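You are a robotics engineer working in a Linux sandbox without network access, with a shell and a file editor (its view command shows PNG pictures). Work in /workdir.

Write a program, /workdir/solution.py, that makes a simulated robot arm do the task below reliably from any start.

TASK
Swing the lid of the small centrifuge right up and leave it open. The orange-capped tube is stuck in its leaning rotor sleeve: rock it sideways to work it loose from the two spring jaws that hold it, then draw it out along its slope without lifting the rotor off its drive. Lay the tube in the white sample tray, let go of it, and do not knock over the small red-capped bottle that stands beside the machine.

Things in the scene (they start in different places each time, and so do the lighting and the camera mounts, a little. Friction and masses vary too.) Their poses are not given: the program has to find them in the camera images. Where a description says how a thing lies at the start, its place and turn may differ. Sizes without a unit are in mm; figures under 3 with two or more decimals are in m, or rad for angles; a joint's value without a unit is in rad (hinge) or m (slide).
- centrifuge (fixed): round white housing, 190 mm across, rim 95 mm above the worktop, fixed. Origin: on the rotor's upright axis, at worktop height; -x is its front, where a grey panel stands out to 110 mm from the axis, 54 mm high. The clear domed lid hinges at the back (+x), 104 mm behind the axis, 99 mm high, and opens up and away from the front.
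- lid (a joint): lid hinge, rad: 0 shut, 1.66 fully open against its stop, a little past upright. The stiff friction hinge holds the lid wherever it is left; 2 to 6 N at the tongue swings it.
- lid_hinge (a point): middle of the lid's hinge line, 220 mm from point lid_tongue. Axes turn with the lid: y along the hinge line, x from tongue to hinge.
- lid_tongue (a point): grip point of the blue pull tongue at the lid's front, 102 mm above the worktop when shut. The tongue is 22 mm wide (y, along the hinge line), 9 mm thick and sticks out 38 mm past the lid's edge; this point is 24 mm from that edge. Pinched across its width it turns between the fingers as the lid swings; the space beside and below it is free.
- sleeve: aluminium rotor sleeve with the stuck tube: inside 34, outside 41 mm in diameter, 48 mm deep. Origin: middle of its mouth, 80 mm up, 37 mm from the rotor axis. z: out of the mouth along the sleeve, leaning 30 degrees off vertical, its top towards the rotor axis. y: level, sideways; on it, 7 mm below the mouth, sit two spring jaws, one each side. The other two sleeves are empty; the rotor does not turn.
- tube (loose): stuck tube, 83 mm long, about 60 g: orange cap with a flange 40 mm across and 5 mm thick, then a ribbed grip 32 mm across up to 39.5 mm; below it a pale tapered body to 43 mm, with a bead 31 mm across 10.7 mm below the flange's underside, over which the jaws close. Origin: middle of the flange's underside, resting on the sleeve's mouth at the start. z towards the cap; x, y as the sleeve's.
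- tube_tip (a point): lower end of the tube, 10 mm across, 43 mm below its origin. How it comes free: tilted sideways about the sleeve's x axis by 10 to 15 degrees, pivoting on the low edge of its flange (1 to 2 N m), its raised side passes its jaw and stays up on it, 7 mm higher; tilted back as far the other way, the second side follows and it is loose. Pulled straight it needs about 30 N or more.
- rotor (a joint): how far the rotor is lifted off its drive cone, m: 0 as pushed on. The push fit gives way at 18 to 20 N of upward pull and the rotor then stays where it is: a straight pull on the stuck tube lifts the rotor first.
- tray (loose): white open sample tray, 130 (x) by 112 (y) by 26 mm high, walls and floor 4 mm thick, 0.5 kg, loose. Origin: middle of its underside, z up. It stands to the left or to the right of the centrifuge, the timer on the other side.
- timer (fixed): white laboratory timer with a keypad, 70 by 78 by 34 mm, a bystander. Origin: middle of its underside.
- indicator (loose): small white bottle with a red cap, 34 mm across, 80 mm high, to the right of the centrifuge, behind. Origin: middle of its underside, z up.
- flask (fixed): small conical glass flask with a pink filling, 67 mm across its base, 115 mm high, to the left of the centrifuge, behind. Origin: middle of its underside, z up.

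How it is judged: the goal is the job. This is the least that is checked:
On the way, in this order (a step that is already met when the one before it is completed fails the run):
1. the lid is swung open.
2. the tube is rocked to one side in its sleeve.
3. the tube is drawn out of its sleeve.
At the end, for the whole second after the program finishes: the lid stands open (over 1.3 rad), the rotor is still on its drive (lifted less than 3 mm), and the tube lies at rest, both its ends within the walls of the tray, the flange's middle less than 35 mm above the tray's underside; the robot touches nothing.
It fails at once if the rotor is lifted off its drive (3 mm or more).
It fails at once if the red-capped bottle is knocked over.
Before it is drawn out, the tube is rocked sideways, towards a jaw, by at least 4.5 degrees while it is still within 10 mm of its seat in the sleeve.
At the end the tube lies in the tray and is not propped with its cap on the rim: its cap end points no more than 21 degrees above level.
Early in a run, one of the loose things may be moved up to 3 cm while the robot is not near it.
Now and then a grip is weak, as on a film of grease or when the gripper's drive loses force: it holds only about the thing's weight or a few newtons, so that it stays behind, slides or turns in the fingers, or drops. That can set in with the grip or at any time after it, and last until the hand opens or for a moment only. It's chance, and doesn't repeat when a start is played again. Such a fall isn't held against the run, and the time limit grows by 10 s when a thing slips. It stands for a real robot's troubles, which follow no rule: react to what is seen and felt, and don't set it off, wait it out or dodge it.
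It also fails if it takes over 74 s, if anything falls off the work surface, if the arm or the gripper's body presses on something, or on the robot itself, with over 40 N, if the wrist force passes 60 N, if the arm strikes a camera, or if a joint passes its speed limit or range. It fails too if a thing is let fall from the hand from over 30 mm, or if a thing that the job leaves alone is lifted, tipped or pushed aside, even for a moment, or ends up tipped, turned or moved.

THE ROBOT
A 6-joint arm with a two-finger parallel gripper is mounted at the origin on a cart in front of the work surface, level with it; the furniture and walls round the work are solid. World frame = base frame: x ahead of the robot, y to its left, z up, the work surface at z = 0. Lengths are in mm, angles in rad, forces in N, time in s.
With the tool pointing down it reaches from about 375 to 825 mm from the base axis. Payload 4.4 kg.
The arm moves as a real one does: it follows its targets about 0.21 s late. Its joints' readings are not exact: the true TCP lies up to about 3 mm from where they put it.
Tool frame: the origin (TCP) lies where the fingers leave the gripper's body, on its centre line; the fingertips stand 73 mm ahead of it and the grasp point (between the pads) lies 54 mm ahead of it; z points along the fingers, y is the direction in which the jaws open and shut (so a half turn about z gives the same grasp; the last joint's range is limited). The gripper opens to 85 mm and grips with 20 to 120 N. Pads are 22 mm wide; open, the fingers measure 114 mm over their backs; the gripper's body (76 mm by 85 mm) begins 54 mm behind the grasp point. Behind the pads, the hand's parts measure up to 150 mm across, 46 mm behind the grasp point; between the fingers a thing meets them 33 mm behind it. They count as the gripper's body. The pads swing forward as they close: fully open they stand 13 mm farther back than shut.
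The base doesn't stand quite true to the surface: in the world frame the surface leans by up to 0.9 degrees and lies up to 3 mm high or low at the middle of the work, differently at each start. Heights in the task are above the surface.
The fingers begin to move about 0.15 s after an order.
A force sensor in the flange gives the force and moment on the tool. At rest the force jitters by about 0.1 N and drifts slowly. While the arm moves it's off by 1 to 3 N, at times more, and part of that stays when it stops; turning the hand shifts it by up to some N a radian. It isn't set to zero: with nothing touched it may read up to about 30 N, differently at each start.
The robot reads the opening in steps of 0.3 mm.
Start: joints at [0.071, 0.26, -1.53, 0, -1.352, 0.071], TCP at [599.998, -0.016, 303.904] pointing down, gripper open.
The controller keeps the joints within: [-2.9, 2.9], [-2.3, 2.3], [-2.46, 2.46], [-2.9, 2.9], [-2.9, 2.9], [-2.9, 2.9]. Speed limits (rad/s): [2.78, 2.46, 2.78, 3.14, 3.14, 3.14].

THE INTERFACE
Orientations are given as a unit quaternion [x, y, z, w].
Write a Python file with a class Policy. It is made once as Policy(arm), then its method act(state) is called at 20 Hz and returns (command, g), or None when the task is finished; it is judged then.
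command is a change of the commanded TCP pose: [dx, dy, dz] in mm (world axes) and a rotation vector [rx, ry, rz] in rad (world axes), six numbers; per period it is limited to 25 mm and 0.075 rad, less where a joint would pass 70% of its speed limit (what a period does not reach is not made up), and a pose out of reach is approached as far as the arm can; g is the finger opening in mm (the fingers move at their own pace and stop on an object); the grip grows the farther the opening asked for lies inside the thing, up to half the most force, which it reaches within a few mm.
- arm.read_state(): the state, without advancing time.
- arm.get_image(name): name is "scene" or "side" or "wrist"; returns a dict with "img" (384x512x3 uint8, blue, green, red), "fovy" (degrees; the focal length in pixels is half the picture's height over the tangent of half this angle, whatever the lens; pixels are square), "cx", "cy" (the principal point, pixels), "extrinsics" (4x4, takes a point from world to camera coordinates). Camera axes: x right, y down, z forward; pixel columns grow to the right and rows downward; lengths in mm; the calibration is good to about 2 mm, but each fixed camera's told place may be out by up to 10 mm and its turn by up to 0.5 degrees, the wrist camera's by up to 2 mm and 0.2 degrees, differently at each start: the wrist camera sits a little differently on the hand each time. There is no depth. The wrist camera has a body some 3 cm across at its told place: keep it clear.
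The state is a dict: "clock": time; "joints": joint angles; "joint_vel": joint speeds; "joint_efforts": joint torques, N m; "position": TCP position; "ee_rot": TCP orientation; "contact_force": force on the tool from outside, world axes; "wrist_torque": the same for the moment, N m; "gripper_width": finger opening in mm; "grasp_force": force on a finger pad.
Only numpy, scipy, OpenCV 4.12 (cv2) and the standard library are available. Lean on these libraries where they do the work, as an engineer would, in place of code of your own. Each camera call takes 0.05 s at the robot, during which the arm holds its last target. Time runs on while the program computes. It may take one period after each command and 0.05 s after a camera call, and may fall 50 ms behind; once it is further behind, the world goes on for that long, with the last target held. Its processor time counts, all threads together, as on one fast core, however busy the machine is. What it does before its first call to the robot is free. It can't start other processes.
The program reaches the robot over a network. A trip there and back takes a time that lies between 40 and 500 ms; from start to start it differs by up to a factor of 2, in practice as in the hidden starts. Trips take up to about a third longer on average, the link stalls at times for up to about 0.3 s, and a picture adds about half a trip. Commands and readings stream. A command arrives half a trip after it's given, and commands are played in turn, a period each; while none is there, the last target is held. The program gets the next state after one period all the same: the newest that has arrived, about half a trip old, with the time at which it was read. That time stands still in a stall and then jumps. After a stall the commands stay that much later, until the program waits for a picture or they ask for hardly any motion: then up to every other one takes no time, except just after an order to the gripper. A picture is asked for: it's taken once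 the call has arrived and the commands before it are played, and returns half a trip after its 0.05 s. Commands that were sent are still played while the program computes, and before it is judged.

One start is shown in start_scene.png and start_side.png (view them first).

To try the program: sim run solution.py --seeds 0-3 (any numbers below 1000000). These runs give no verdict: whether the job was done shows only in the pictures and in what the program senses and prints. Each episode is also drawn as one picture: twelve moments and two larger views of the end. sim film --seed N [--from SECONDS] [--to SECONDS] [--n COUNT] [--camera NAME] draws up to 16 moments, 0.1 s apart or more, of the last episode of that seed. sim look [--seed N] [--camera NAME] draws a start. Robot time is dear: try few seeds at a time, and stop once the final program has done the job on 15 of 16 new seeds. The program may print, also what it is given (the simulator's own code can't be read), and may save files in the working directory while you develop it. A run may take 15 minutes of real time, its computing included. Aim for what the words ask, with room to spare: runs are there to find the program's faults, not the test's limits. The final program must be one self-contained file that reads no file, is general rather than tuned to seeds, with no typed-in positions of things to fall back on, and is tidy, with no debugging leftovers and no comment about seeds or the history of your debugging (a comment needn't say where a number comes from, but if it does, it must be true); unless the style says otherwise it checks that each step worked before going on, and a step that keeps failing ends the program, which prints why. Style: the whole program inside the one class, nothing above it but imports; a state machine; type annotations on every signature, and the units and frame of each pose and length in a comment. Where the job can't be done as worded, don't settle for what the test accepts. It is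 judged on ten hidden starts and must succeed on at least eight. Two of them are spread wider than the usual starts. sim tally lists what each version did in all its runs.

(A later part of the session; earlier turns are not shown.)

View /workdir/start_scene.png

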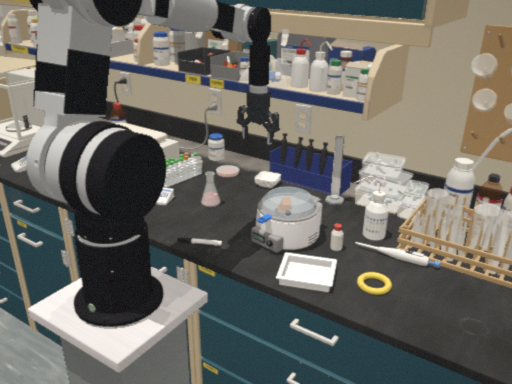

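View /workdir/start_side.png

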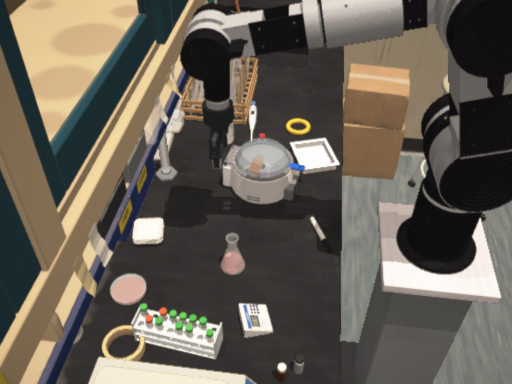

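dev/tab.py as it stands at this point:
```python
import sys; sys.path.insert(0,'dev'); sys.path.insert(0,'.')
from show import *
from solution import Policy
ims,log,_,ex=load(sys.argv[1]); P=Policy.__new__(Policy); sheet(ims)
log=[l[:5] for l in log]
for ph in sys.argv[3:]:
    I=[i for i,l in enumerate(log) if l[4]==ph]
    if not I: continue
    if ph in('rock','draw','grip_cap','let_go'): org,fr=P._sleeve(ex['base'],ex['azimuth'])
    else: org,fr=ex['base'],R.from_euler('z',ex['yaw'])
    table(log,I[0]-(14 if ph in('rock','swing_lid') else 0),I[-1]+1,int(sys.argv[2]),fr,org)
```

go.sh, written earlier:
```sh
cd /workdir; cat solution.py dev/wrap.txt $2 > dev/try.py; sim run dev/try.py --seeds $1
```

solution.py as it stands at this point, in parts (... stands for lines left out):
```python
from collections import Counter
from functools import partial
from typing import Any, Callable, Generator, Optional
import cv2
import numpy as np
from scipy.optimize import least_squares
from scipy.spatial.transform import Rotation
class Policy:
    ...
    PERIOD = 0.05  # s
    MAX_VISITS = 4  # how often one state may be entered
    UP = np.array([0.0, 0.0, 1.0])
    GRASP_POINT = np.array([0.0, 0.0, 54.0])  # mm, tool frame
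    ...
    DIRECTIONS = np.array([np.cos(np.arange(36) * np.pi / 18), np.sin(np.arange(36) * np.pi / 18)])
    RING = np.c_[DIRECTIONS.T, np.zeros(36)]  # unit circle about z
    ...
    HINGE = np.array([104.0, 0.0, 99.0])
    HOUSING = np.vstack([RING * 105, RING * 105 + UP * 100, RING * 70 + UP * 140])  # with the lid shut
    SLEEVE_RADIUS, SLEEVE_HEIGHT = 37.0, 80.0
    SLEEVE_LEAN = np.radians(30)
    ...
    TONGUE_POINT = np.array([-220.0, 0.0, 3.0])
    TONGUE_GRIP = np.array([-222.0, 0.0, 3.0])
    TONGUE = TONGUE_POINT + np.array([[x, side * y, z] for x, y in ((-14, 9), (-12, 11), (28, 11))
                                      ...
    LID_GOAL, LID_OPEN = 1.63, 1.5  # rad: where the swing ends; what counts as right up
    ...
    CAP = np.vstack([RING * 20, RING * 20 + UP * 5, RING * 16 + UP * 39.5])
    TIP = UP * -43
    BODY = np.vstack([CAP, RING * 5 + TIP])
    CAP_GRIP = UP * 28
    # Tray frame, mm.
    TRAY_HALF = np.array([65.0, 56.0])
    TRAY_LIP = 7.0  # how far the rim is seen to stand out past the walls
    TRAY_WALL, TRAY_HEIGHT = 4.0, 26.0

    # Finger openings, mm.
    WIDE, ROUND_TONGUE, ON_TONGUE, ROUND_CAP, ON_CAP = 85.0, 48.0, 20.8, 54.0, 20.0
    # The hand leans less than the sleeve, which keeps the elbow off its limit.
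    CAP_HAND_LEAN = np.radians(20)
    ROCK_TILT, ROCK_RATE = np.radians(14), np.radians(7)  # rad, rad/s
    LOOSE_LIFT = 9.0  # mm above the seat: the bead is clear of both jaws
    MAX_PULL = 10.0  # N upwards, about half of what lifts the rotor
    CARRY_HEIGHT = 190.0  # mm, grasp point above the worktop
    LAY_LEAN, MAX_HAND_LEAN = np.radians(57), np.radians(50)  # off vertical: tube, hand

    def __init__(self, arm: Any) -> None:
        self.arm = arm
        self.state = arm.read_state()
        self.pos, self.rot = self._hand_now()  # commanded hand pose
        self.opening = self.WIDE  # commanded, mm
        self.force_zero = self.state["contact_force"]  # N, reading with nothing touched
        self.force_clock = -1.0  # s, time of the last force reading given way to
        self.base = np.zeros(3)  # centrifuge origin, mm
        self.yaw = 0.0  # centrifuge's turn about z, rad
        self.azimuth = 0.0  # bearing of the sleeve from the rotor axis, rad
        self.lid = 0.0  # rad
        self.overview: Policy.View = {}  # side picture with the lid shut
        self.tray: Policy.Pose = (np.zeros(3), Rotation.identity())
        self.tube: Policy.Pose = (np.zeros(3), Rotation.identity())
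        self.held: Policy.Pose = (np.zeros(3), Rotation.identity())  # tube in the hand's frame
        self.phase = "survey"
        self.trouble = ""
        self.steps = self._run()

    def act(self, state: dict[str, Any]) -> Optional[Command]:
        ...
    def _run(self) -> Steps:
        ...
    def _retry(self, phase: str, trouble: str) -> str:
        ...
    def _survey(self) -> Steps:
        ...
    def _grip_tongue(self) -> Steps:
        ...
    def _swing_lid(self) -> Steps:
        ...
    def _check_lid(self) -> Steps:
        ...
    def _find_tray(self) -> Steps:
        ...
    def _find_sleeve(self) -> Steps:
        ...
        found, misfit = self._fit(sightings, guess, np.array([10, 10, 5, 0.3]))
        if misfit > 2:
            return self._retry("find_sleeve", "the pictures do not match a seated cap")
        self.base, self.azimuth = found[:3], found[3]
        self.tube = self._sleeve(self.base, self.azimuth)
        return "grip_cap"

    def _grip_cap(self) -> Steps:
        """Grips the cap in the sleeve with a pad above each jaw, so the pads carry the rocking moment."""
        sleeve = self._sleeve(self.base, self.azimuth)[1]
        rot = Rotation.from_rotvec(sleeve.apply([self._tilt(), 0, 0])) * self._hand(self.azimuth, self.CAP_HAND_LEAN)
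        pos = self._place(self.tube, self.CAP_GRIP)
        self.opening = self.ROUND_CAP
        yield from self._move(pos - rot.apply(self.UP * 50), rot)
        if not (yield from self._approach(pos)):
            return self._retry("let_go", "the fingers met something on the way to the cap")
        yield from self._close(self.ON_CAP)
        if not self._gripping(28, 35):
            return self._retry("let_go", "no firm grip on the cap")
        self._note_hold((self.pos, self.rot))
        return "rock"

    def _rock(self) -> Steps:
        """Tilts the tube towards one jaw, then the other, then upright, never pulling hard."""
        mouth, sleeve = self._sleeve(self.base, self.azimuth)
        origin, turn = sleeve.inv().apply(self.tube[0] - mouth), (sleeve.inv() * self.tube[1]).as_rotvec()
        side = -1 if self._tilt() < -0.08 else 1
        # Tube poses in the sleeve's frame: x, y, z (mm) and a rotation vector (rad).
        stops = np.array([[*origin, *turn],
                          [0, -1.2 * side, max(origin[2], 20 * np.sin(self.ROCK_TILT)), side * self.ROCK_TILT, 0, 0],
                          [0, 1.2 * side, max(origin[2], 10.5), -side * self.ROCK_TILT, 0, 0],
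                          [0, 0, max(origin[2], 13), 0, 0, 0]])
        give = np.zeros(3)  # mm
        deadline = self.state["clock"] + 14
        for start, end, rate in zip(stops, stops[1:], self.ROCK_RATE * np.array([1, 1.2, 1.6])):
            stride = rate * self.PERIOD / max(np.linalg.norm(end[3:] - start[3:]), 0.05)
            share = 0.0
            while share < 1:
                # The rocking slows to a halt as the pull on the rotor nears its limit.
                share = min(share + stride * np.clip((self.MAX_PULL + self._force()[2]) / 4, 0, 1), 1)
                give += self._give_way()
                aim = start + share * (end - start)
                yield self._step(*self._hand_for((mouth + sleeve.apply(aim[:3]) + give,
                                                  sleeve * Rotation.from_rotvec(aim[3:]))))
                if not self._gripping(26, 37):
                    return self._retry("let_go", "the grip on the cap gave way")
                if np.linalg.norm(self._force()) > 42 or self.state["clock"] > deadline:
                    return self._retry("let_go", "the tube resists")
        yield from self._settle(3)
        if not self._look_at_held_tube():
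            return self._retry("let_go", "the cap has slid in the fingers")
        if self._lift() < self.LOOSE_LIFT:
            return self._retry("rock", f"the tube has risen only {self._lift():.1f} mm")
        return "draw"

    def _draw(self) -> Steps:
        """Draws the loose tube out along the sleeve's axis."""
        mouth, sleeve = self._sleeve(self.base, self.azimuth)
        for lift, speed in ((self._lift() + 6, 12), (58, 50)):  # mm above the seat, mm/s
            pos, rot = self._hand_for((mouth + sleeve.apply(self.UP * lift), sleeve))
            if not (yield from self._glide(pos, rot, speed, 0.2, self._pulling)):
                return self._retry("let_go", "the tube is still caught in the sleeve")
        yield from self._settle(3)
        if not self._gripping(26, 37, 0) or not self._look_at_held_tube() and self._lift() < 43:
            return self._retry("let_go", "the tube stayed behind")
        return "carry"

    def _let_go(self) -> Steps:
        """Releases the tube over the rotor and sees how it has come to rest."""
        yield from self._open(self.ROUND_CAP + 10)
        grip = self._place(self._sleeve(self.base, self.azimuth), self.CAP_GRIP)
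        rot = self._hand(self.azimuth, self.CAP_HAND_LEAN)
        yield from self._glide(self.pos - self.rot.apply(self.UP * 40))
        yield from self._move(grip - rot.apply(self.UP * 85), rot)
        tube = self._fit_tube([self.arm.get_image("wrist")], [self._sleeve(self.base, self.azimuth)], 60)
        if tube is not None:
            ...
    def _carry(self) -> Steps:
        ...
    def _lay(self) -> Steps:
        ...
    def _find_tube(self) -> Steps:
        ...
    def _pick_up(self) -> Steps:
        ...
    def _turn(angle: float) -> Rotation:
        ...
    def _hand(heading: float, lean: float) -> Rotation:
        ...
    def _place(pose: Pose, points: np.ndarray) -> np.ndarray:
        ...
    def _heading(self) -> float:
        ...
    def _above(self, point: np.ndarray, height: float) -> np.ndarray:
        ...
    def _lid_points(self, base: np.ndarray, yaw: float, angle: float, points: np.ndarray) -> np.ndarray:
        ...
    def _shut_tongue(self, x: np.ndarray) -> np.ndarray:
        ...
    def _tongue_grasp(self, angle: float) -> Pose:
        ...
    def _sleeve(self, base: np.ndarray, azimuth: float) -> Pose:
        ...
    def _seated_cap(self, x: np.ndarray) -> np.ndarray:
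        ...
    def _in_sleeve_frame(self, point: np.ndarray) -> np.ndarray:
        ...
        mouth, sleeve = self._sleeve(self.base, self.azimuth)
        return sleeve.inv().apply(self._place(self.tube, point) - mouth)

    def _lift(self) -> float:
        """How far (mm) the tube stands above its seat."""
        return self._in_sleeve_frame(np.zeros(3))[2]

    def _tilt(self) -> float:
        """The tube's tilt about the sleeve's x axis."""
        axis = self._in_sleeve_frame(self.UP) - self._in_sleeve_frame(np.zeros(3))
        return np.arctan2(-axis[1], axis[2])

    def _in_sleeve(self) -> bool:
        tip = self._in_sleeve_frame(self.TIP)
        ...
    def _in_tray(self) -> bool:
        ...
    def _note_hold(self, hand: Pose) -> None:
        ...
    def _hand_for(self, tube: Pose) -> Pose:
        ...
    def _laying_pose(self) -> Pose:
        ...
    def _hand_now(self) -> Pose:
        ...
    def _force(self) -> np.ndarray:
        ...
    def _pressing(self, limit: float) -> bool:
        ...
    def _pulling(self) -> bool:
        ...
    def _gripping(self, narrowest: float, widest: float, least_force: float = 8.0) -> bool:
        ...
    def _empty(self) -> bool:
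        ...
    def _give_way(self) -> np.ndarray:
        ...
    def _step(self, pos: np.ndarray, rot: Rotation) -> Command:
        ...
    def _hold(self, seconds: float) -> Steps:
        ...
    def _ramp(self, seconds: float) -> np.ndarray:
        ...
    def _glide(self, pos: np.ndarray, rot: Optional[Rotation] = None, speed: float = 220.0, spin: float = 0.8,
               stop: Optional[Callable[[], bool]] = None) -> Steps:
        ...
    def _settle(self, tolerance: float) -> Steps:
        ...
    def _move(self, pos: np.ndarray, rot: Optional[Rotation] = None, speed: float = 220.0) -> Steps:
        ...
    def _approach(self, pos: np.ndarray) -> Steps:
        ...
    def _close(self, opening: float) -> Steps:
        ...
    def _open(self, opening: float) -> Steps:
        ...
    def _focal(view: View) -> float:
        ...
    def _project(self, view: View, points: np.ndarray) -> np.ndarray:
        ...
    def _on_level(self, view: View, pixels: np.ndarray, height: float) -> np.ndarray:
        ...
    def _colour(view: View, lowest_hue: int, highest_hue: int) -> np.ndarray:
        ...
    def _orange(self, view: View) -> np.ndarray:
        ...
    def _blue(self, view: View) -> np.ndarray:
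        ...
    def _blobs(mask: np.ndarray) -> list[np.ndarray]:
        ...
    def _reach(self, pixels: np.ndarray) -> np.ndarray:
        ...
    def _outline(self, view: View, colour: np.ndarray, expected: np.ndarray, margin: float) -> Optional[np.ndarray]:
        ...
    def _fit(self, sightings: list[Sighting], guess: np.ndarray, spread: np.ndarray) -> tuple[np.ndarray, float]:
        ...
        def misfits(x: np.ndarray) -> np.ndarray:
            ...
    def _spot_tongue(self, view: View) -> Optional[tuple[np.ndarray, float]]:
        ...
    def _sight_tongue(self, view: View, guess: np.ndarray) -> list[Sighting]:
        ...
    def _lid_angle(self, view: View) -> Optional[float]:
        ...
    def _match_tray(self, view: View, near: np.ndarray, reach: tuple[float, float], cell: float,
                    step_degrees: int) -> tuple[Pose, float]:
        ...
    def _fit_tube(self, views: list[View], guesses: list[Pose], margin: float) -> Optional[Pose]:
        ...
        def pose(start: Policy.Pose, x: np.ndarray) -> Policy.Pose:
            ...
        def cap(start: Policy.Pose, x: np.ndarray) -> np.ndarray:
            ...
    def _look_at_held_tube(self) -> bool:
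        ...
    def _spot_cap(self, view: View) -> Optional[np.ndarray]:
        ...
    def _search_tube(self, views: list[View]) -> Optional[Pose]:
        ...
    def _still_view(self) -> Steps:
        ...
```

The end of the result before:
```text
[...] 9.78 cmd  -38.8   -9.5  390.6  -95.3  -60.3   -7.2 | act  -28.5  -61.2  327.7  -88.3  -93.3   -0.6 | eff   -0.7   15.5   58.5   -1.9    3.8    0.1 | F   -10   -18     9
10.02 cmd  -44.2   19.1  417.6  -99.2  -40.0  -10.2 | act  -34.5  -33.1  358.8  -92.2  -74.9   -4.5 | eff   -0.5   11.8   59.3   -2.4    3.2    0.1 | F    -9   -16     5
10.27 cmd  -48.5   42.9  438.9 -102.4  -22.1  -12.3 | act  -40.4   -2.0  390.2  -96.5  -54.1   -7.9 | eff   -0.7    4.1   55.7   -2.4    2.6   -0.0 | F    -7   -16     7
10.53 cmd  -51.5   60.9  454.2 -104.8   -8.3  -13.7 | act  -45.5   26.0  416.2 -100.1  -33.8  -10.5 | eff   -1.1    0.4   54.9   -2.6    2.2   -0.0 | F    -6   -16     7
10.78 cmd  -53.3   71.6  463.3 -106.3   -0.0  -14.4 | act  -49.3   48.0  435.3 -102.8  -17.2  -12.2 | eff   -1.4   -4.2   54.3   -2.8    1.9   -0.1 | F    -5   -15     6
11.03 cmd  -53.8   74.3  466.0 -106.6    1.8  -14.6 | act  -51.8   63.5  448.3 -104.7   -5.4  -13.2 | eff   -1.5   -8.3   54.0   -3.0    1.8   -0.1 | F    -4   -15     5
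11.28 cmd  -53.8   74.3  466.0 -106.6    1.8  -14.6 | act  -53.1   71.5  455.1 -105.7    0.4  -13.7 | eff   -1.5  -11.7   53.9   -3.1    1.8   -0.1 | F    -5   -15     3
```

```bash
cd /workdir; python3 - <<'E'
s=open('solution.py').read()
a=s.index("    def _grip_cap"); b=s.index("    def _draw")
s=s[:a]+'''    def _grip_cap(self) -> Steps:
        """Grips the cap in the sleeve with a pad above each jaw, so the pads carry the rocking moment.

        The fingers close while the hand is already tilting: started from rest, the arm's joints break
        loose one after the other, which would drive the gripped tube hard into its seat.
        """
        sleeve = self._sleeve(self.base, self.azimuth)[1]
        tilt, pitch = self._tilts()
        self.side = -1 if tilt > 0.17 or -0.17 < tilt < -0.08 else 1
        rot = (Rotation.from_rotvec(sleeve.apply([tilt, max(pitch, -0.17), 0]))
               * self._hand(self.azimuth, self.CAP_HAND_LEAN))
        pos = self._place(self.tube, self.CAP_GRIP)
        self._note_hold((pos, rot))
        pivot = self.tube[0] + sleeve.apply([0, -20 * self.side, 0])  # low edge of the flange
        leads = np.arange(-0.06, 0.11, self.LEAD_IN_RATE * self.PERIOD)  # rad past the tube's own tilt
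        turns = [Rotation.from_rotvec(sleeve.apply([self.side * lead, 0, 0])) for lead in leads]
        path = [(pivot + turn.apply(pos - pivot), turn * rot) for turn in turns]

        self.opening = self.ROUND_CAP
        yield from self._move(path[0][0] - rot.apply(self.UP * 50), path[0][1])
        if not (yield from self._approach(path[0][0])):
            return self._retry("let_go", "the fingers met something on the way to the cap")
        for lead, pose in zip(leads, path):
            if lead > 0.008:
                self.opening = self.ON_CAP
            yield self._step(*pose)
            if self._gripping(28, 35):
                return "rock"
        return self._retry("let_go", "no firm grip on the cap")

    def _rock(self) -> Steps:
        """Tilts the tube towards one jaw, then the other, then upright, never pulling hard."""
        mouth, sleeve = self._sleeve(self.base, self.azimuth)
        origin, turn = self._place((self.pos, self.rot), self.held[0]), self.rot * self.held[1]
        # Tube poses in the sleeve's frame: x, y, z (mm) and a rotation vector (rad).
        end = np.r_[sleeve.inv().apply(origin - mouth), (sleeve.inv() * turn).as_rotvec()]
        give = np.zeros(3)  # mm
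        deadline = self.state["clock"] + 16
        for leg, side in enumerate((self.side, -self.side, 0)):
            start, sweep = end, abs(side * self.ROCK_TILT - end[3])
            rise = np.clip(self.ROCKED_LIFT - start[2], 0, 20 * sweep)
            end = np.array([0, -1.2 * side, start[2] + rise, side * self.ROCK_TILT, 0, 0])
            progress = 0.0
            while progress < 1:
                # The rocking slows to a halt as the pull on the rotor nears its limit.
                pace = np.clip((self.MAX_PULL + self._force()[2]) / 4, 0, 1)
                progress = min(progress + pace * self.PERIOD / (0.3 + sweep / self.ROCK_RATE), 1)
                share = progress * progress * (3 - 2 * progress) if leg else progress
                give += self._give_way()
                aim = start + share * (end - start)
                yield self._step(*self._hand_for((mouth + sleeve.apply(aim[:3]) + give,
                                                  sleeve * Rotation.from_rotvec(aim[3:]))))
                if not self._gripping(26, 37):
                    return self._retry("let_go", "the grip on the cap gave way")
                if np.linalg.norm(self._force()) > self.MAX_FORCE or self.state["clock"] > deadline:
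                    return self._retry("let_go", "the tube resists")
        yield from self._settle(3)
        if not self._look_at_held_tube():
            return self._retry("let_go", "the cap has slid in the fingers")
        if self._lift() < self.LOOSE_LIFT:
            return self._retry("rock", f"the tube has risen only {self._lift():.1f} mm")
        return "draw"

'''+s[b:]
s=s.replace('''    def _tilt(self) -> float:
        """The tube's tilt about the sleeve's x axis."""''','''    def _tilts(self) -> tuple[float, float]:
        """The tube's tilts about the sleeve's x and y axes."""''').replace("return np.arctan2(-axis[1], axis[2])","return np.arctan2(-axis[1], axis[2]), np.arctan2(axis[0], axis[2])")
s=s.replace('''    ROCK_TILT, ROCK_RATE = np.radians(14), np.radians(7)  # rad, rad/s
''','''    ROCK_TILT = np.radians(14)
    LEAD_IN_RATE, ROCK_RATE = np.radians(4.5), np.radians(7)  # rad/s
    ROCKED_LIFT = 12.0  # mm above the seat, where the rocking aims to leave the tube
''').replace("    CARRY_HEIGHT =","    MAX_FORCE = 42.0  # N in any direction\n    CARRY_HEIGHT =").replace("> 42:","> self.MAX_FORCE:")
s=s.replace("        self.overview: Policy","        self.side = 1  # sign of the first tilt about the sleeve's x axis\n        self.overview: Policy")
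s=s.replace("48.0, 20.8,","48.0, 21.0,")
open('solution.py','w').write(s)
E
sed -i 's/s._tilt()/s._tilts()[0]/' dev/wrap.txt
bash dev/go.sh 0; python3 dev/tab.py - 3 rock draw lay
```

View /workdir/pics/a.png

```text
seed 0: ran (48.38 s, 0.24 s of it while the program computed)
  peaks (forces smoothed over 0.04 s; joint_speed as a share of its limit): {'wrist_N': 31.95, 'joint_speed': 0.48}
  printed:
    log 216770350
      [3.0] survey [537.91 -29.96  -2.11] yaw -11.4 az 51.2 [0.36, 0.41]
      [5.8] grip_tongue  
      [11.4] swing_lid |F|max 33 Fz -17.2..18.6  
      [14.0] check_lid lid 1.60 [('tray', [370.0, -225.0], 90, 0.72)]
      [15.9] find_tray  [('tray', [374.0, -253.0], 90, 0.94)]
      [19.9] find_sleeve [539.43 -30.49  -1.83] yaw -11.4 az 53.6 [0.44]
      [23.7] grip_cap |F|max 6 Fz -1.1..2.1 held [-0. -0. -0.] pitch 10 
      [33.2] rock |F|max 22 Fz -14.5..16.3 tube@sleeve [ 0.96  0.64 11.82] tilt -0.6 held [-1.84  0.43  2.27] pitch 14 [0.31, 0.31, 0.31]
      [35.4] draw |F|max 2 Fz -2.0..-0.3 tube@sleeve [-0.    0.31 57.29] tilt -0.1 held [-2.38 -0.19  3.09] pitch 14 [0.28, 0.28, 0.28]
      [37.4] carry  
      [43.1] lay |F|max 23 Fz -1.7..22.4 held [-1.67  0.08  2.21] pitch 14 [0.29, 0.29, 0.28]
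    Done at 46.8 s: the lid is open and the tube lies in the tray.
      [46.8] find_tube tip [ 23.1  -11.83  28.17] top [-50.49  24.74  20.81] elev -5.1 [2.17, 2.33, 2.19, 2.17, 0.62, 2.17]
seed 0 drawn, picture: /workdir/pics/film_5_0.png
1 run
23.02 cmd   -0.0    0.2   27.8   0.0 | err   -0.4    4.0   -2.8 rot   -1.5    0.1    0.1 | F   -0.4   -0.0    0.2 M    0.00    0.00    0.00 | w 54.1 g 0 grip_cap
23.18 cmd    0.0   -0.1   28.1   0.7 | err    0.5    1.0   -1.2 rot   -1.0   -0.0    0.0 | F   -0.4    0.7   -0.3 M   -0.00   -0.02    0.01 | w 54.1 g 0 grip_cap
23.33 cmd    0.0   -0.4   28.3   1.4 | err    0.2    0.9   -0.6 rot   -0.3   -0.0   -0.0 | F    0.3   -0.0   -0.1 M   -0.02   -0.01    0.02 | w 54.1 g 0 grip_cap
23.48 cmd    0.0   -0.7   28.5   2.0 | err    0.4    0.7   -0.2 rot    0.3   -0.1    0.0 | F    0.5   -0.1    0.0 M   -0.02   -0.03    0.02 | w 54.1 g 0 grip_cap
23.62 cmd    0.0   -1.1   28.7   2.7 | err    0.5    0.6   -0.2 rot    1.0   -0.1    0.0 | F   -0.5   -0.7   -0.2 M   -0.05    0.00    0.03 | w 44.5 g 0 grip_cap
23.78 cmd    0.0   -1.5   29.1   3.5 | err    0.5    0.7   -0.1 rot    1.7   -0.0    0.0 | F    0.2    3.0    7.0 M    0.50    0.20   -0.10 | w 30.6 g 59 rock
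23.93 cmd    0.0   -2.0   29.5   4.4 | err    0.5    0.8   -0.3 rot    2.3   -0.1   -0.0 | F    1.0    1.2    5.1 M    0.01   -0.13   -0.03 | w 30.6 g 59 rock
24.06 cmd    0.0   -2.5   29.8   5.3 | err    0.6    1.0   -0.4 rot    3.0   -0.1   -0.0 | F    0.6   -1.0   -1.8 M   -0.59   -0.29    0.03 | w 30.6 g 59 rock
24.06 cmd    0.0   -3.1   30.0   6.2 | err    0.6    1.5   -0.6 rot    3.0   -0.1   -0.0 | F    0.6   -1.0   -1.8 M   -0.59   -0.29    0.03 | w 30.6 g 59 rock
24.38 cmd    0.1   -3.6   30.4   7.1 | err    0.5    1.0   -0.8 rot    4.5   -0.1   -0.0 | F    5.5    4.2   13.6 M    0.24   -0.82   -0.15 | w 30.6 g 61 rock
24.53 cmd    0.1   -4.1   30.7   8.0 | err    0.5    1.5   -0.8 rot    4.8   -0.1   -0.0 | F    1.3   -3.3   -7.0 M   -1.31   -0.56    0.07 | w 30.6 g 60 rock
24.68 cmd    0.1   -4.2   30.5   8.0 | err    0.6    1.3   -0.2 rot    5.4   -0.1    0.0 | F    1.1   -4.9  -14.5 M   -1.83   -0.63    0.16 | w 30.6 g 60 rock
24.83 cmd    0.1   -4.7   30.6   8.6 | err    0.6    1.2   -0.2 rot    6.3   -0.1   -0.0 | F    3.0   -2.1   -5.6 M   -1.26   -0.77    0.07 | w 30.6 g 62 rock
24.98 cmd    0.1   -5.2   30.8   9.5 | err    0.6    1.3   -0.2 rot    7.2   -0.1   -0.0 | F    2.7   -1.8   -5.8 M   -1.14   -0.80    0.04 | w 30.6 g 61 rock
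25.13 cmd    0.1   -5.7   31.0  10.4 | err    0.5    1.3   -0.4 rot    7.9   -0.1   -0.0 | F    4.6    0.3    2.3 M   -0.71   -0.90   -0.07 | w 30.6 g 63 rock
25.28 cmd    0.1   -6.1   31.1  11.0 | err    0.6    1.4   -0.1 rot    8.5   -0.1    0.0 | F    1.3   -3.3  -11.0 M   -1.60   -0.71    0.08 | w 30.6 g 61 rock
25.43 cmd    0.1   -6.6   31.3  11.8 | err    0.6    1.3    0.3 rot    9.4   -0.1    0.1 | F    2.5   -2.2    4.3 M   -0.27   -0.39    0.08 | w 30.6 g 62 rock
25.57 cmd    0.2   -7.1   31.6  12.7 | err    0.5    1.1    0.2 rot   10.2   -0.1    0.0 | F    3.6   -1.6    8.8 M    0.07   -0.54   -0.00 | w 30.6 g 62 rock
25.73 cmd    0.3   -7.6   32.0  13.6 | err    0.4    1.0   -0.4 rot   10.9   -0.1   -0.0 | F    5.0   -1.4   10.0 M   -0.09   -0.76   -0.04 | w 30.6 g 63 rock
25.88 cmd    0.3   -8.2   32.3  14.5 | err    0.4    1.4   -0.3 rot   11.7   -0.1    0.0 | F    3.3   -1.1    3.8 M   -0.20   -0.60    0.03 | w 30.6 g 62 rock
26.02 cmd    0.3   -8.2   32.4  14.5 | err    0.4    1.1   -0.2 rot   12.5   -0.1    0.0 | F    3.9   -0.7    4.9 M   -0.10   -0.66   -0.02 | w 30.6 g 62 rock
26.18 cmd    0.4   -8.0   32.6  14.2 | err    0.3    0.4   -0.3 rot   13.4   -0.1   -0.0 | F    3.9   -0.5    5.8 M    0.01   -0.73   -0.05 | w 30.6 g 62 rock
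26.33 cmd    0.5   -7.8   32.8  13.8 | err    0.2   -0.6   -0.5 rot   14.2   -0.1   -0.0 | F    5.1    0.4   12.1 M    0.46   -0.80   -0.15 | w 30.6 g 63 rock
26.48 cmd    0.6   -7.5   33.3  13.3 | err   -0.0   -1.1   -1.1 rot   14.4   -0.0   -0.1 | F    5.6    2.2   14.6 M    0.80   -0.91   -0.22 | w 30.6 g 63 rock
26.62 cmd    0.8   -7.0   33.9  12.5 | err   -0.2   -1.5   -1.6 rot   14.4   -0.1   -0.1 | F    5.9    1.7   15.0 M    0.81   -0.93   -0.22 | w 30.6 g 63 rock
26.78 cmd    0.8   -6.5   34.2  11.7 | err   -0.1   -1.9   -1.5 rot   14.3   -0.1   -0.0 | F    3.4    7.6    2.0 M    1.61   -0.81   -0.29 | w 30.6 g 62 rock
26.92 cmd    0.9   -5.8   34.5  10.7 | err   -0.8   -2.4   -1.5 rot   13.8   -0.1   -0.2 | F    7.6    9.5   -4.6 M    1.63   -1.82   -0.52 | w 30.6 g 61 rock
26.92 cmd    0.9   -5.2   34.8   9.6 | err   -0.8   -3.0   -1.9 rot   13.8   -0.1   -0.2 | F    7.6    9.5   -4.6 M    1.63   -1.82   -0.52 | w 30.6 g 61 rock
27.23 cmd    1.0   -4.3   35.1   8.4 | err   -0.7   -2.0   -0.8 rot   12.3   -0.3   -0.4 | F    2.9   11.8   -8.2 M    2.03   -0.84   -0.34 | w 30.6 g 61 rock
27.38 cmd    1.0   -3.4   35.4   7.3 | err   -0.4   -2.8   -1.0 rot   11.8   -0.3   -0.5 | F    0.6   12.4   -6.2 M    2.28   -0.34   -0.28 | w 30.6 g 61 rock
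27.53 cmd    1.0   -2.5   35.7   5.9 | err   -0.3   -3.5   -2.0 rot   10.9   -0.4   -0.6 | F    1.0    8.5   -1.8 M    1.76   -0.17   -0.17 | w 30.6 g 62 rock
27.68 cmd    1.0   -1.6   36.1   4.6 | err   -0.2   -3.6   -1.8 rot    9.9   -0.4   -0.6 | F   -1.0    9.3   -6.1 M    1.80   -0.09   -0.15 | w 30.6 g 61 rock
27.82 cmd    1.0   -0.7   36.4   3.3 | err   -0.0   -3.6   -1.6 rot    8.9   -0.3   -0.5 | F   -1.2   10.0   -6.0 M    2.01    0.07   -0.15 | w 30.6 g 61 rock
27.98 cmd    0.9    0.4   37.1   1.8 | err    0.0   -4.3   -1.2 rot    7.5   -0.3   -0.5 | F   -1.9   12.3   13.8 M    2.66    0.62   -0.24 | w 30.6 g 63 rock
28.12 cmd    0.9    1.4   37.6   0.3 | err    0.2   -4.9   -1.3 rot    6.2   -0.3   -0.5 | F   -1.4    9.2   10.0 M    1.91    0.54   -0.18 | w 30.6 g 63 rock
28.28 cmd    0.8    2.3   38.1  -1.1 | err    0.4   -5.3   -1.4 rot    4.7   -0.3   -0.5 | F   -1.5    5.6    5.9 M    1.10    0.43   -0.09 | w 30.6 g 63 rock
28.42 cmd    0.8    3.2   38.4  -2.6 | err    0.5   -5.7   -1.5 rot    3.4   -0.3   -0.5 | F   -0.5    3.3    3.6 M    0.60    0.20   -0.04 | w 30.6 g 62 rock
28.42 cmd    0.8    4.0   38.7  -4.0 | err    0.5   -6.5   -1.8 rot    3.4   -0.3   -0.5 | F   -0.5    3.3    3.6 M    0.60    0.20   -0.04 | w 30.6 g 62 rock
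28.73 cmd    0.8    4.8   39.0  -5.4 | err    0.4   -3.6   -0.9 rot    0.1   -0.1   -0.1 | F   -0.1   -0.3   -0.4 M   -0.04    0.03    0.01 | w 30.6 g 62 rock
28.88 cmd    0.8    5.6   39.3  -6.7 | err    1.2   -3.3    0.1 rot   -1.3   -0.1    0.0 | F   -2.1    0.1    1.5 M    0.05    0.33   -0.01 | w 30.6 g 62 rock
29.03 cmd    0.8    6.3   39.5  -7.9 | err    0.9   -3.8   -0.5 rot   -2.7   -0.1   -0.0 | F   -0.5   -0.6   -0.5 M    0.02    0.07   -0.00 | w 30.6 g 62 rock
29.17 cmd    0.8    6.9   39.7  -9.1 | err   -0.0   -2.9   -1.3 rot   -3.8   -0.0   -0.1 | F   -0.7   -1.3   -0.7 M    0.04    0.05   -0.02 | w 30.6 g 62 rock
29.32 cmd    0.8    7.5   39.9 -10.1 | err    0.3   -2.7   -0.7 rot   -5.3   -0.0   -0.0 | F   -0.2   -1.2   -0.2 M    0.08    0.04   -0.03 | w 30.6 g 62 rock
29.48 cmd    0.8    8.0   40.1 -11.0 | err    0.8   -2.8   -0.0 rot   -6.7   -0.1    0.0 | F   -0.2   -1.1   -1.4 M    0.08    0.03   -0.03 | w 30.6 g 62 rock
29.62 cmd    0.8    8.5   40.2 -11.9 | err    0.6   -2.5   -0.1 rot   -7.9   -0.1    0.0 | F   -0.5   -0.6   -2.2 M    0.11    0.04   -0.05 | w 30.6 g 62 rock
29.78 cmd    0.8    8.9   40.3 -12.5 | err    0.3   -2.0   -0.3 rot   -9.0   -0.0   -0.0 | F    0.3    0.1   -1.2 M    0.16    0.01   -0.06 | w 30.6 g 62 rock
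29.93 cmd    0.8    9.2   40.3 -13.0 | err    0.3   -1.7   -0.1 rot  -10.0   -0.0   -0.0 | F   -0.2   -0.7   -1.6 M    0.17    0.02   -0.06 | w 30.6 g 62 rock
30.08 cmd    0.8    9.3   40.4 -13.3 | err    0.5   -1.5    0.1 rot  -11.0   -0.0    0.0 | F   -0.3   -1.5   -1.3 M    0.16    0.02   -0.08 | w 30.6 g 62 rock
30.15 cmd    0.8    9.4   40.4 -13.5 | err    0.4   -1.3    0.2 rot  -11.4   -0.0    0.0 | F   -0.2   -0.9   -0.9 M    0.18    0.01   -0.07 | w 30.6 g 62 rock
30.38 cmd    0.8    9.4   40.4 -13.4 | err    0.4   -0.7    0.2 rot  -12.4   -0.0    0.0 | F    0.0   -1.3   -2.1 M    0.20    0.00   -0.08 | w 30.6 g 62 rock
30.52 cmd    0.8    9.2   40.5 -13.0 | err    0.4   -0.1    0.2 rot  -12.9   -0.0    0.0 | F   -0.3   -1.4   -1.3 M    0.20    0.03   -0.08 | w 30.6 g 62 rock
30.68 cmd    0.8    8.8   40.5 -12.4 | err    0.4    0.4    0.2 rot  -13.3   -0.1    0.0 | F   -0.2   -1.2   -1.4 M    0.22    0.02   -0.08 | w 30.6 g 62 rock
30.83 cmd    0.8    8.3   40.6 -11.5 | err    0.4    1.1    0.1 rot  -13.4   -0.1    0.0 | F    0.2   -1.2   -1.3 M    0.22    0.01   -0.09 | w 30.6 g 62 rock
30.98 cmd    0.8    7.7   40.7 -10.4 | err    0.4    1.7    0.1 rot  -13.4   -0.0    0.2 | F    0.0   -1.4   -1.0 M    0.22    0.01   -0.10 | w 30.6 g 62 rock
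31.13 cmd    0.8    7.0   40.8  -9.2 | err    0.1    4.5   -0.4 rot  -12.8    0.0    0.4 | F   -1.0   -6.1   -1.7 M   -0.87    0.15    0.02 | w 30.6 g 62 rock
31.27 cmd    0.8    6.2   40.9  -7.8 | err    1.2    3.4    0.4 rot  -12.1   -0.1    0.3 | F   -0.1   -0.7   -2.3 M    0.21    0.01   -0.08 | w 30.6 g 62 rock
31.43 cmd    0.8    5.4   41.0  -6.5 | err    0.5    2.4   -0.1 rot  -11.1   -0.0    0.1 | F   -0.5   -0.7   -0.9 M    0.19    0.01   -0.07 | w 30.6 g 62 rock
31.58 cmd    0.8    4.7   41.1  -5.1 | err   -0.5    2.9   -0.6 rot   -9.9    0.0   -0.0 | F   -0.5   -0.1   -1.2 M    0.19    0.02   -0.07 | w 30.6 g 62 rock
31.73 cmd    0.8    3.9   41.2  -3.8 | err    0.1    2.7   -0.0 rot   -8.7   -0.0   -0.0 | F    0.5   -0.5   -0.7 M    0.15    0.03   -0.06 | w 30.6 g 62 rock
31.82 cmd    0.8    3.2   41.2  -2.6 | err    0.4    2.7    0.3 rot   -8.0   -0.0    0.0 | F    0.3   -0.6   -0.8 M    0.14    0.03   -0.05 | w 30.6 g 62 rock
32.03 cmd    0.8    2.6   41.2  -1.5 | err    0.4    2.2    0.2 rot   -6.0   -0.0   -0.0 | F    0.2   -0.1   -0.6 M    0.10    0.01   -0.03 | w 30.6 g 62 rock
32.18 cmd    0.8    2.1   41.2  -0.6 | err    0.3    2.1    0.1 rot   -4.7   -0.0   -0.0 | F   -0.2   -0.5   -0.4 M    0.07    0.03   -0.02 | w 30.6 g 62 rock
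32.33 cmd    0.8    1.7   41.2   0.1 | err    0.3    1.8    0.2 rot   -3.4   -0.0   -0.0 | F   -0.7    0.1   -0.7 M    0.07    0.04   -0.02 | w 30.6 g 62 rock
32.48 cmd    0.8    1.5   41.2   0.4 | err    0.4    1.3    0.3 rot   -2.3   -0.0   -0.0 | F   -0.2   -0.0   -0.4 M    0.02    0.05   -0.00 | w 30.6 g 62 rock
32.62 cmd    0.8    1.4   41.2   0.5 | err    0.4    0.7    0.3 rot   -1.3   -0.0   -0.0 | F   -0.7   -0.3   -0.0 M    0.00    0.05    0.00 | w 30.6 g 62 rock
32.78 cmd    0.8    1.4   41.2   0.5 | err    0.4    0.2    0.3 rot   -0.4   -0.0   -0.0 | F   -0.2    0.1    0.6 M    0.00    0.03    0.00 | w 30.6 g 62 rock
32.93 cmd    0.8    1.4   41.2   0.5 | err    0.4   -0.1    0.3 rot    0.1   -0.1   -0.0 | F   -0.6    0.2    0.5 M    0.01    0.05    0.01 | w 30.6 g 62 rock
33.03 cmd    0.8    1.4   41.3   0.0 | err    0.4   -0.2    0.2 rot   -0.2   -0.1   -0.0 | F    0.1    0.0   -0.1 M    0.00    0.00    0.00 | w 30.6 g 62 draw
33.37 cmd    1.1    1.2   42.4   0.1 | err    0.3    0.1   -0.6 rot   -0.0   -0.1    0.0 | F    0.4   -0.4   -0.2 M   -0.02   -0.00    0.01 | w 30.6 g 62 draw
33.52 cmd    1.5    1.0   44.1   0.2 | err    0.1    0.3   -2.1 rot   -0.0   -0.1    0.0 | F    0.2   -0.1   -0.8 M   -0.01   -0.00   -0.00 | w 30.6 g 62 draw
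33.67 cmd    1.9    0.7   45.9   0.4 | err   -0.8   -0.1   -2.8 rot   -0.0    0.1   -0.3 | F    0.6   -0.8   -0.6 M   -0.03   -0.00   -0.00 | w 30.6 g 62 draw
33.83 cmd    2.2    0.5   47.3   0.5 | err   -1.7   -0.6   -2.6 rot    0.1    1.1   -0.2 | F    0.7   -1.3   -0.3 M   -0.05   -0.02    0.00 | w 30.6 g 62 draw
33.98 cmd    2.3    0.4   47.9   0.5 | err   -0.3   -0.1   -2.1 rot    0.3    2.2    0.0 | F   -0.6   -0.8   -0.9 M   -0.04   -0.03    0.01 | w 30.6 g 62 draw
34.12 cmd    2.3    0.4   51.8   0.5 | err    0.7   -0.1   -4.8 rot    0.5    3.0    0.2 | F    0.2   -0.7   -0.6 M   -0.04   -0.06    0.01 | w 30.6 g 62 draw
34.27 cmd    2.3    0.4   58.9   0.5 | err    0.6   -0.0  -11.1 rot    0.5    3.5    0.2 | F    0.3   -1.0   -0.8 M   -0.05   -0.09    0.01 | w 30.6 g 62 draw
34.41 cmd    2.3    0.4   67.7   0.5 | err   -0.7    1.3  -19.3 rot    0.8    3.7    0.1 | F    0.2   -1.3   -0.9 M   -0.08   -0.08   -0.00 | w 30.6 g 62 draw
34.58 cmd    2.3    0.4   76.4   0.5 | err   -0.5    3.0  -23.8 rot    1.0    3.8    0.2 | F   -0.3   -0.8   -1.0 M   -0.04   -0.08    0.01 | w 30.6 g 62 draw
34.71 cmd    2.3    0.4   83.6   0.5 | err    0.7    1.3  -21.4 rot    0.7    3.7    0.1 | F   -0.3   -0.7   -0.9 M   -0.04   -0.08   -0.00 | w 30.6 g 62 draw
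34.88 cmd    2.3    0.4   87.5   0.5 | err    1.7   -0.5  -12.9 rot    0.4    3.5    0.2 | F    1.2    0.3   -1.0 M   -0.05   -0.07    0.00 | w 30.6 g 62 draw
35.02 cmd    2.3    0.4   87.8   0.5 | err    1.0   -0.4   -5.8 rot    0.4    3.6    0.2 | F    0.0   -0.5   -1.5 M   -0.02   -0.07    0.00 | w 30.6 g 62 draw
35.17 cmd    2.3    0.4   87.8   0.5 | err    0.2    0.0   -2.0 rot    0.5    3.6    0.1 | F   -0.1   -0.4   -1.0 M   -0.04   -0.07    0.01 | w 30.6 g 62 draw
37.42 cmd -123.3 -269.0  168.9   0.0 | err   11.2   25.1    4.9 rot   -3.0    1.2   -1.2 | F    0.1   -0.3   -0.7 M    0.00    0.00    0.00 | w 30.6 g 62 lay
37.57 cmd -123.3 -269.0  155.2   0.0 | err    3.2    7.7   16.5 rot   -1.3    0.6   -0.6 | F   -0.8   -1.0   -1.4 M   -0.04    0.02    0.02 | w 30.6 g 62 lay
37.72 cmd -123.3 -269.0  132.7  -0.0 | err    1.0    1.1   37.1 rot   -0.4    0.1   -0.2 | F   -0.8   -0.6    0.2 M   -0.01    0.01    0.03 | w 30.6 g 62 lay
37.87 cmd -123.3 -269.0  110.2  -0.0 | err    0.1    1.5   54.1 rot   -0.1   -0.1    0.3 | F   -1.9   -0.2    1.3 M    0.07    0.01    0.06 | w 30.6 g 62 lay
38.02 cmd -123.3 -269.0   96.5  -0.0 | err    2.9   -1.5   48.9 rot   -0.3   -0.4    0.2 | F   -1.8    0.3    1.0 M    0.02    0.00    0.02 | w 30.6 g 62 lay
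38.16 cmd -123.3 -269.0   95.5  -0.0 | err    2.6   -1.7   27.9 rot   -0.1   -0.2    0.1 | F   -1.6   -0.5    0.0 M   -0.03   -0.01    0.01 | w 30.6 g 62 lay
38.32 cmd -123.3 -269.0   95.5  -0.0 | err   -0.8    1.3    6.1 rot    0.4    0.3    0.0 | F   -0.6    0.9   -0.1 M   -0.04    0.01    0.02 | w 30.6 g 62 lay
38.48 cmd -123.3 -269.0   94.8   0.0 | err   -0.8    1.2    1.1 rot    0.3    0.2    0.0 | F   -0.5   -0.4    0.0 M   -0.03   -0.01    0.00 | w 30.6 g 62 lay
38.83 cmd -123.3 -269.0   86.6   0.0 | err    0.0    0.3    8.9 rot    0.1    0.0    0.0 | F   -0.9    0.2   -0.6 M   -0.01   -0.01    0.01 | w 30.6 g 62 lay
38.98 cmd -123.3 -268.9   74.2   0.0 | err    0.6   -0.3   21.3 rot   -0.0   -0.1    0.0 | F   -0.8    0.5   -0.3 M    0.00    0.00    0.02 | w 30.6 g 62 lay
39.12 cmd -123.3 -268.9   63.9   0.0 | err    2.2   -1.9   29.0 rot   -0.4   -0.4    0.0 | F   -1.2    0.3    0.1 M    0.02   -0.00    0.01 | w 30.6 g 62 lay
39.27 cmd -123.3 -268.9   61.3   0.0 | err    1.6   -1.1   20.3 rot   -0.2   -0.3    0.0 | F   -0.4   -0.3   -0.2 M    0.00   -0.01   -0.00 | w 30.6 g 62 lay
39.42 cmd -123.3 -268.9   61.3   0.0 | err   -1.0    1.4    5.8 rot    0.3    0.2    0.0 | F   -1.1   -1.1   -0.1 M   -0.04   -0.01    0.02 | w 30.6 g 62 lay
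39.56 cmd -123.3 -268.9   61.3   0.0 | err   -2.3    2.4   -0.8 rot    0.5    0.4   -0.0 | F   -0.4    0.2   -0.7 M   -0.03    0.00    0.01 | w 30.6 g 62 lay
39.73 cmd -123.3 -268.9   61.3   0.0 | err   -1.9    2.1   -1.4 rot    0.4    0.3   -0.0 | F   -0.5    0.1    0.3 M   -0.01   -0.01    0.01 | w 30.6 g 62 lay
39.88 cmd -123.3 -268.9   61.3   0.0 | err   -1.8    1.9   -1.5 rot    0.4    0.2   -0.0 | F   -0.8    0.3    0.3 M    0.01   -0.00    0.02 | w 30.6 g 62 lay
40.02 cmd -123.3 -268.9   61.0   0.0 | err   -1.5    1.6   -0.7 rot    0.3    0.2   -0.0 | F   -0.9    0.2   -0.5 M   -0.01   -0.01    0.01 | w 30.6 g 62 lay
40.17 cmd -123.3 -268.9   60.2   0.0 | err   -1.0    1.1    1.1 rot    0.2    0.1   -0.0 | F   -0.8    0.4    0.0 M   -0.01    0.00    0.02 | w 30.6 g 62 lay
40.33 cmd -123.3 -268.9   58.8   0.0 | err    0.1   -0.1    3.0 rot    0.1   -0.0   -0.0 | F   -0.8   -0.2   -0.7 M   -0.02   -0.00    0.01 | w 30.6 g 62 lay
40.47 cmd -123.3 -268.9   57.1   0.0 | err    0.5   -0.6    4.7 rot   -0.0   -0.1   -0.0 | F   -0.9    0.7   -0.3 M   -0.00    0.01    0.02 | w 30.6 g 62 lay
40.62 cmd -123.3 -268.9   55.2   0.0 | err    0.8   -1.0    6.4 rot   -0.1   -0.2   -0.0 | F   -0.9    0.7   -0.3 M    0.01    0.00    0.02 | w 30.6 g 62 lay
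40.77 cmd -123.3 -268.9   53.0   0.0 | err    1.2   -1.1    7.8 rot   -0.1   -0.2   -0.0 | F   -1.2    0.2   -0.1 M    0.01   -0.00    0.03 | w 30.6 g 62 lay
40.92 cmd -123.3 -268.9   50.7   0.0 | err    0.5   -0.3    6.7 rot    0.0   -0.1   -0.0 | F   -1.5   -0.4   -0.2 M   -0.00    0.01    0.04 | w 30.6 g 62 lay
41.08 cmd -123.3 -268.9   48.4   0.0 | err    0.3   -0.3    5.8 rot    0.1   -0.0   -0.0 | F   -0.9   -0.1   -0.1 M   -0.00   -0.01    0.01 | w 30.6 g 62 lay
41.22 cmd -123.3 -268.9   46.2   0.0 | err    0.1   -0.2    5.8 rot    0.1    0.0   -0.0 | F   -0.4   -0.4   -0.3 M   -0.02   -0.02    0.01 | w 30.6 g 62 lay
41.38 cmd -123.3 -268.9   44.1   0.0 | err    0.3    0.1    5.8 rot    0.1   -0.0   -0.0 | F   -0.9   -0.3   -0.0 M   -0.01   -0.01    0.02 | w 30.6 g 62 lay
41.52 cmd -123.3 -268.9   43.7   0.0 | err    0.0    0.2    4.2 rot    0.1   -0.0   -0.0 | F   -2.4   -0.8    8.6 M    1.35   -0.15    0.21 | w 30.6 g 63 lay
41.67 cmd -123.3 -268.6   47.9   0.1 | err    0.1   -0.0   -1.2 rot    0.2   -0.0    0.1 | F   -5.3   -3.8   21.4 M    3.00   -0.13    0.63 | w 30.6 g 64 lay
41.83 cmd -123.3 -268.6   47.9   0.1 | err    1.0   -0.0   -2.3 rot    0.2   -0.1   -0.1 | F    1.4    1.0   12.8 M    2.38   -0.98   -0.34 | w 30.6 g 63 lay
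41.98 cmd -123.3 -268.6   47.9   0.1 | err    1.0    0.0   -2.3 rot    0.2   -0.1   -0.0 | F   -0.4    1.8   12.4 M    2.50   -0.56    0.09 | w 30.6 g 63 lay
42.12 cmd -123.3 -268.6   47.9   0.1 | err    1.0    0.0   -2.3 rot    0.2   -0.1   -0.1 | F   -1.0    2.0   12.8 M    2.52   -0.48    0.17 | w 30.6 g 63 lay
42.27 cmd -123.3 -268.6   47.9   0.1 | err    1.0    0.0   -2.3 rot    0.2   -0.1   -0.0 | F   -1.1    1.8   12.6 M    2.52   -0.47    0.19 | w 30.6 g 63 lay
42.42 cmd -123.3 -268.6   47.9   0.1 | err    1.0   -0.0   -2.3 rot    0.2   -0.1   -0.1 | F   -0.9   -0.7    0.4 M    0.07   -0.03    0.02 | w 50.0 g 0 lay
42.58 cmd -124.5 -273.8   53.6   0.1 | err    2.5    4.8   -7.5 rot    0.2   -0.1   -0.1 | F   -1.0   -0.5    0.7 M    0.07   -0.02    0.02 | w 54.1 g 0 lay
42.72 cmd -127.3 -285.2   66.2   0.1 | err    5.7   15.9  -18.3 rot    0.1   -0.2   -0.1 | F   -0.5   -0.0    0.2 M    0.07   -0.02    0.01 | w 54.1 g 0 lay
42.88 cmd -130.0 -296.6   78.8   0.1 | err    6.3   27.3  -26.6 rot    0.4   -0.0    0.0 | F   -0.4    0.8   -0.0 M    0.08   -0.03    0.03 | w 54.1 g 0 lay
43.02 cmd -131.3 -301.8   84.5   0.1 | err    4.7   22.4  -22.3 rot    0.4    0.0    0.0 | F   -0.7    0.4    0.2 M    0.07   -0.02    0.02 | w 54.1 g 0 lay
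```

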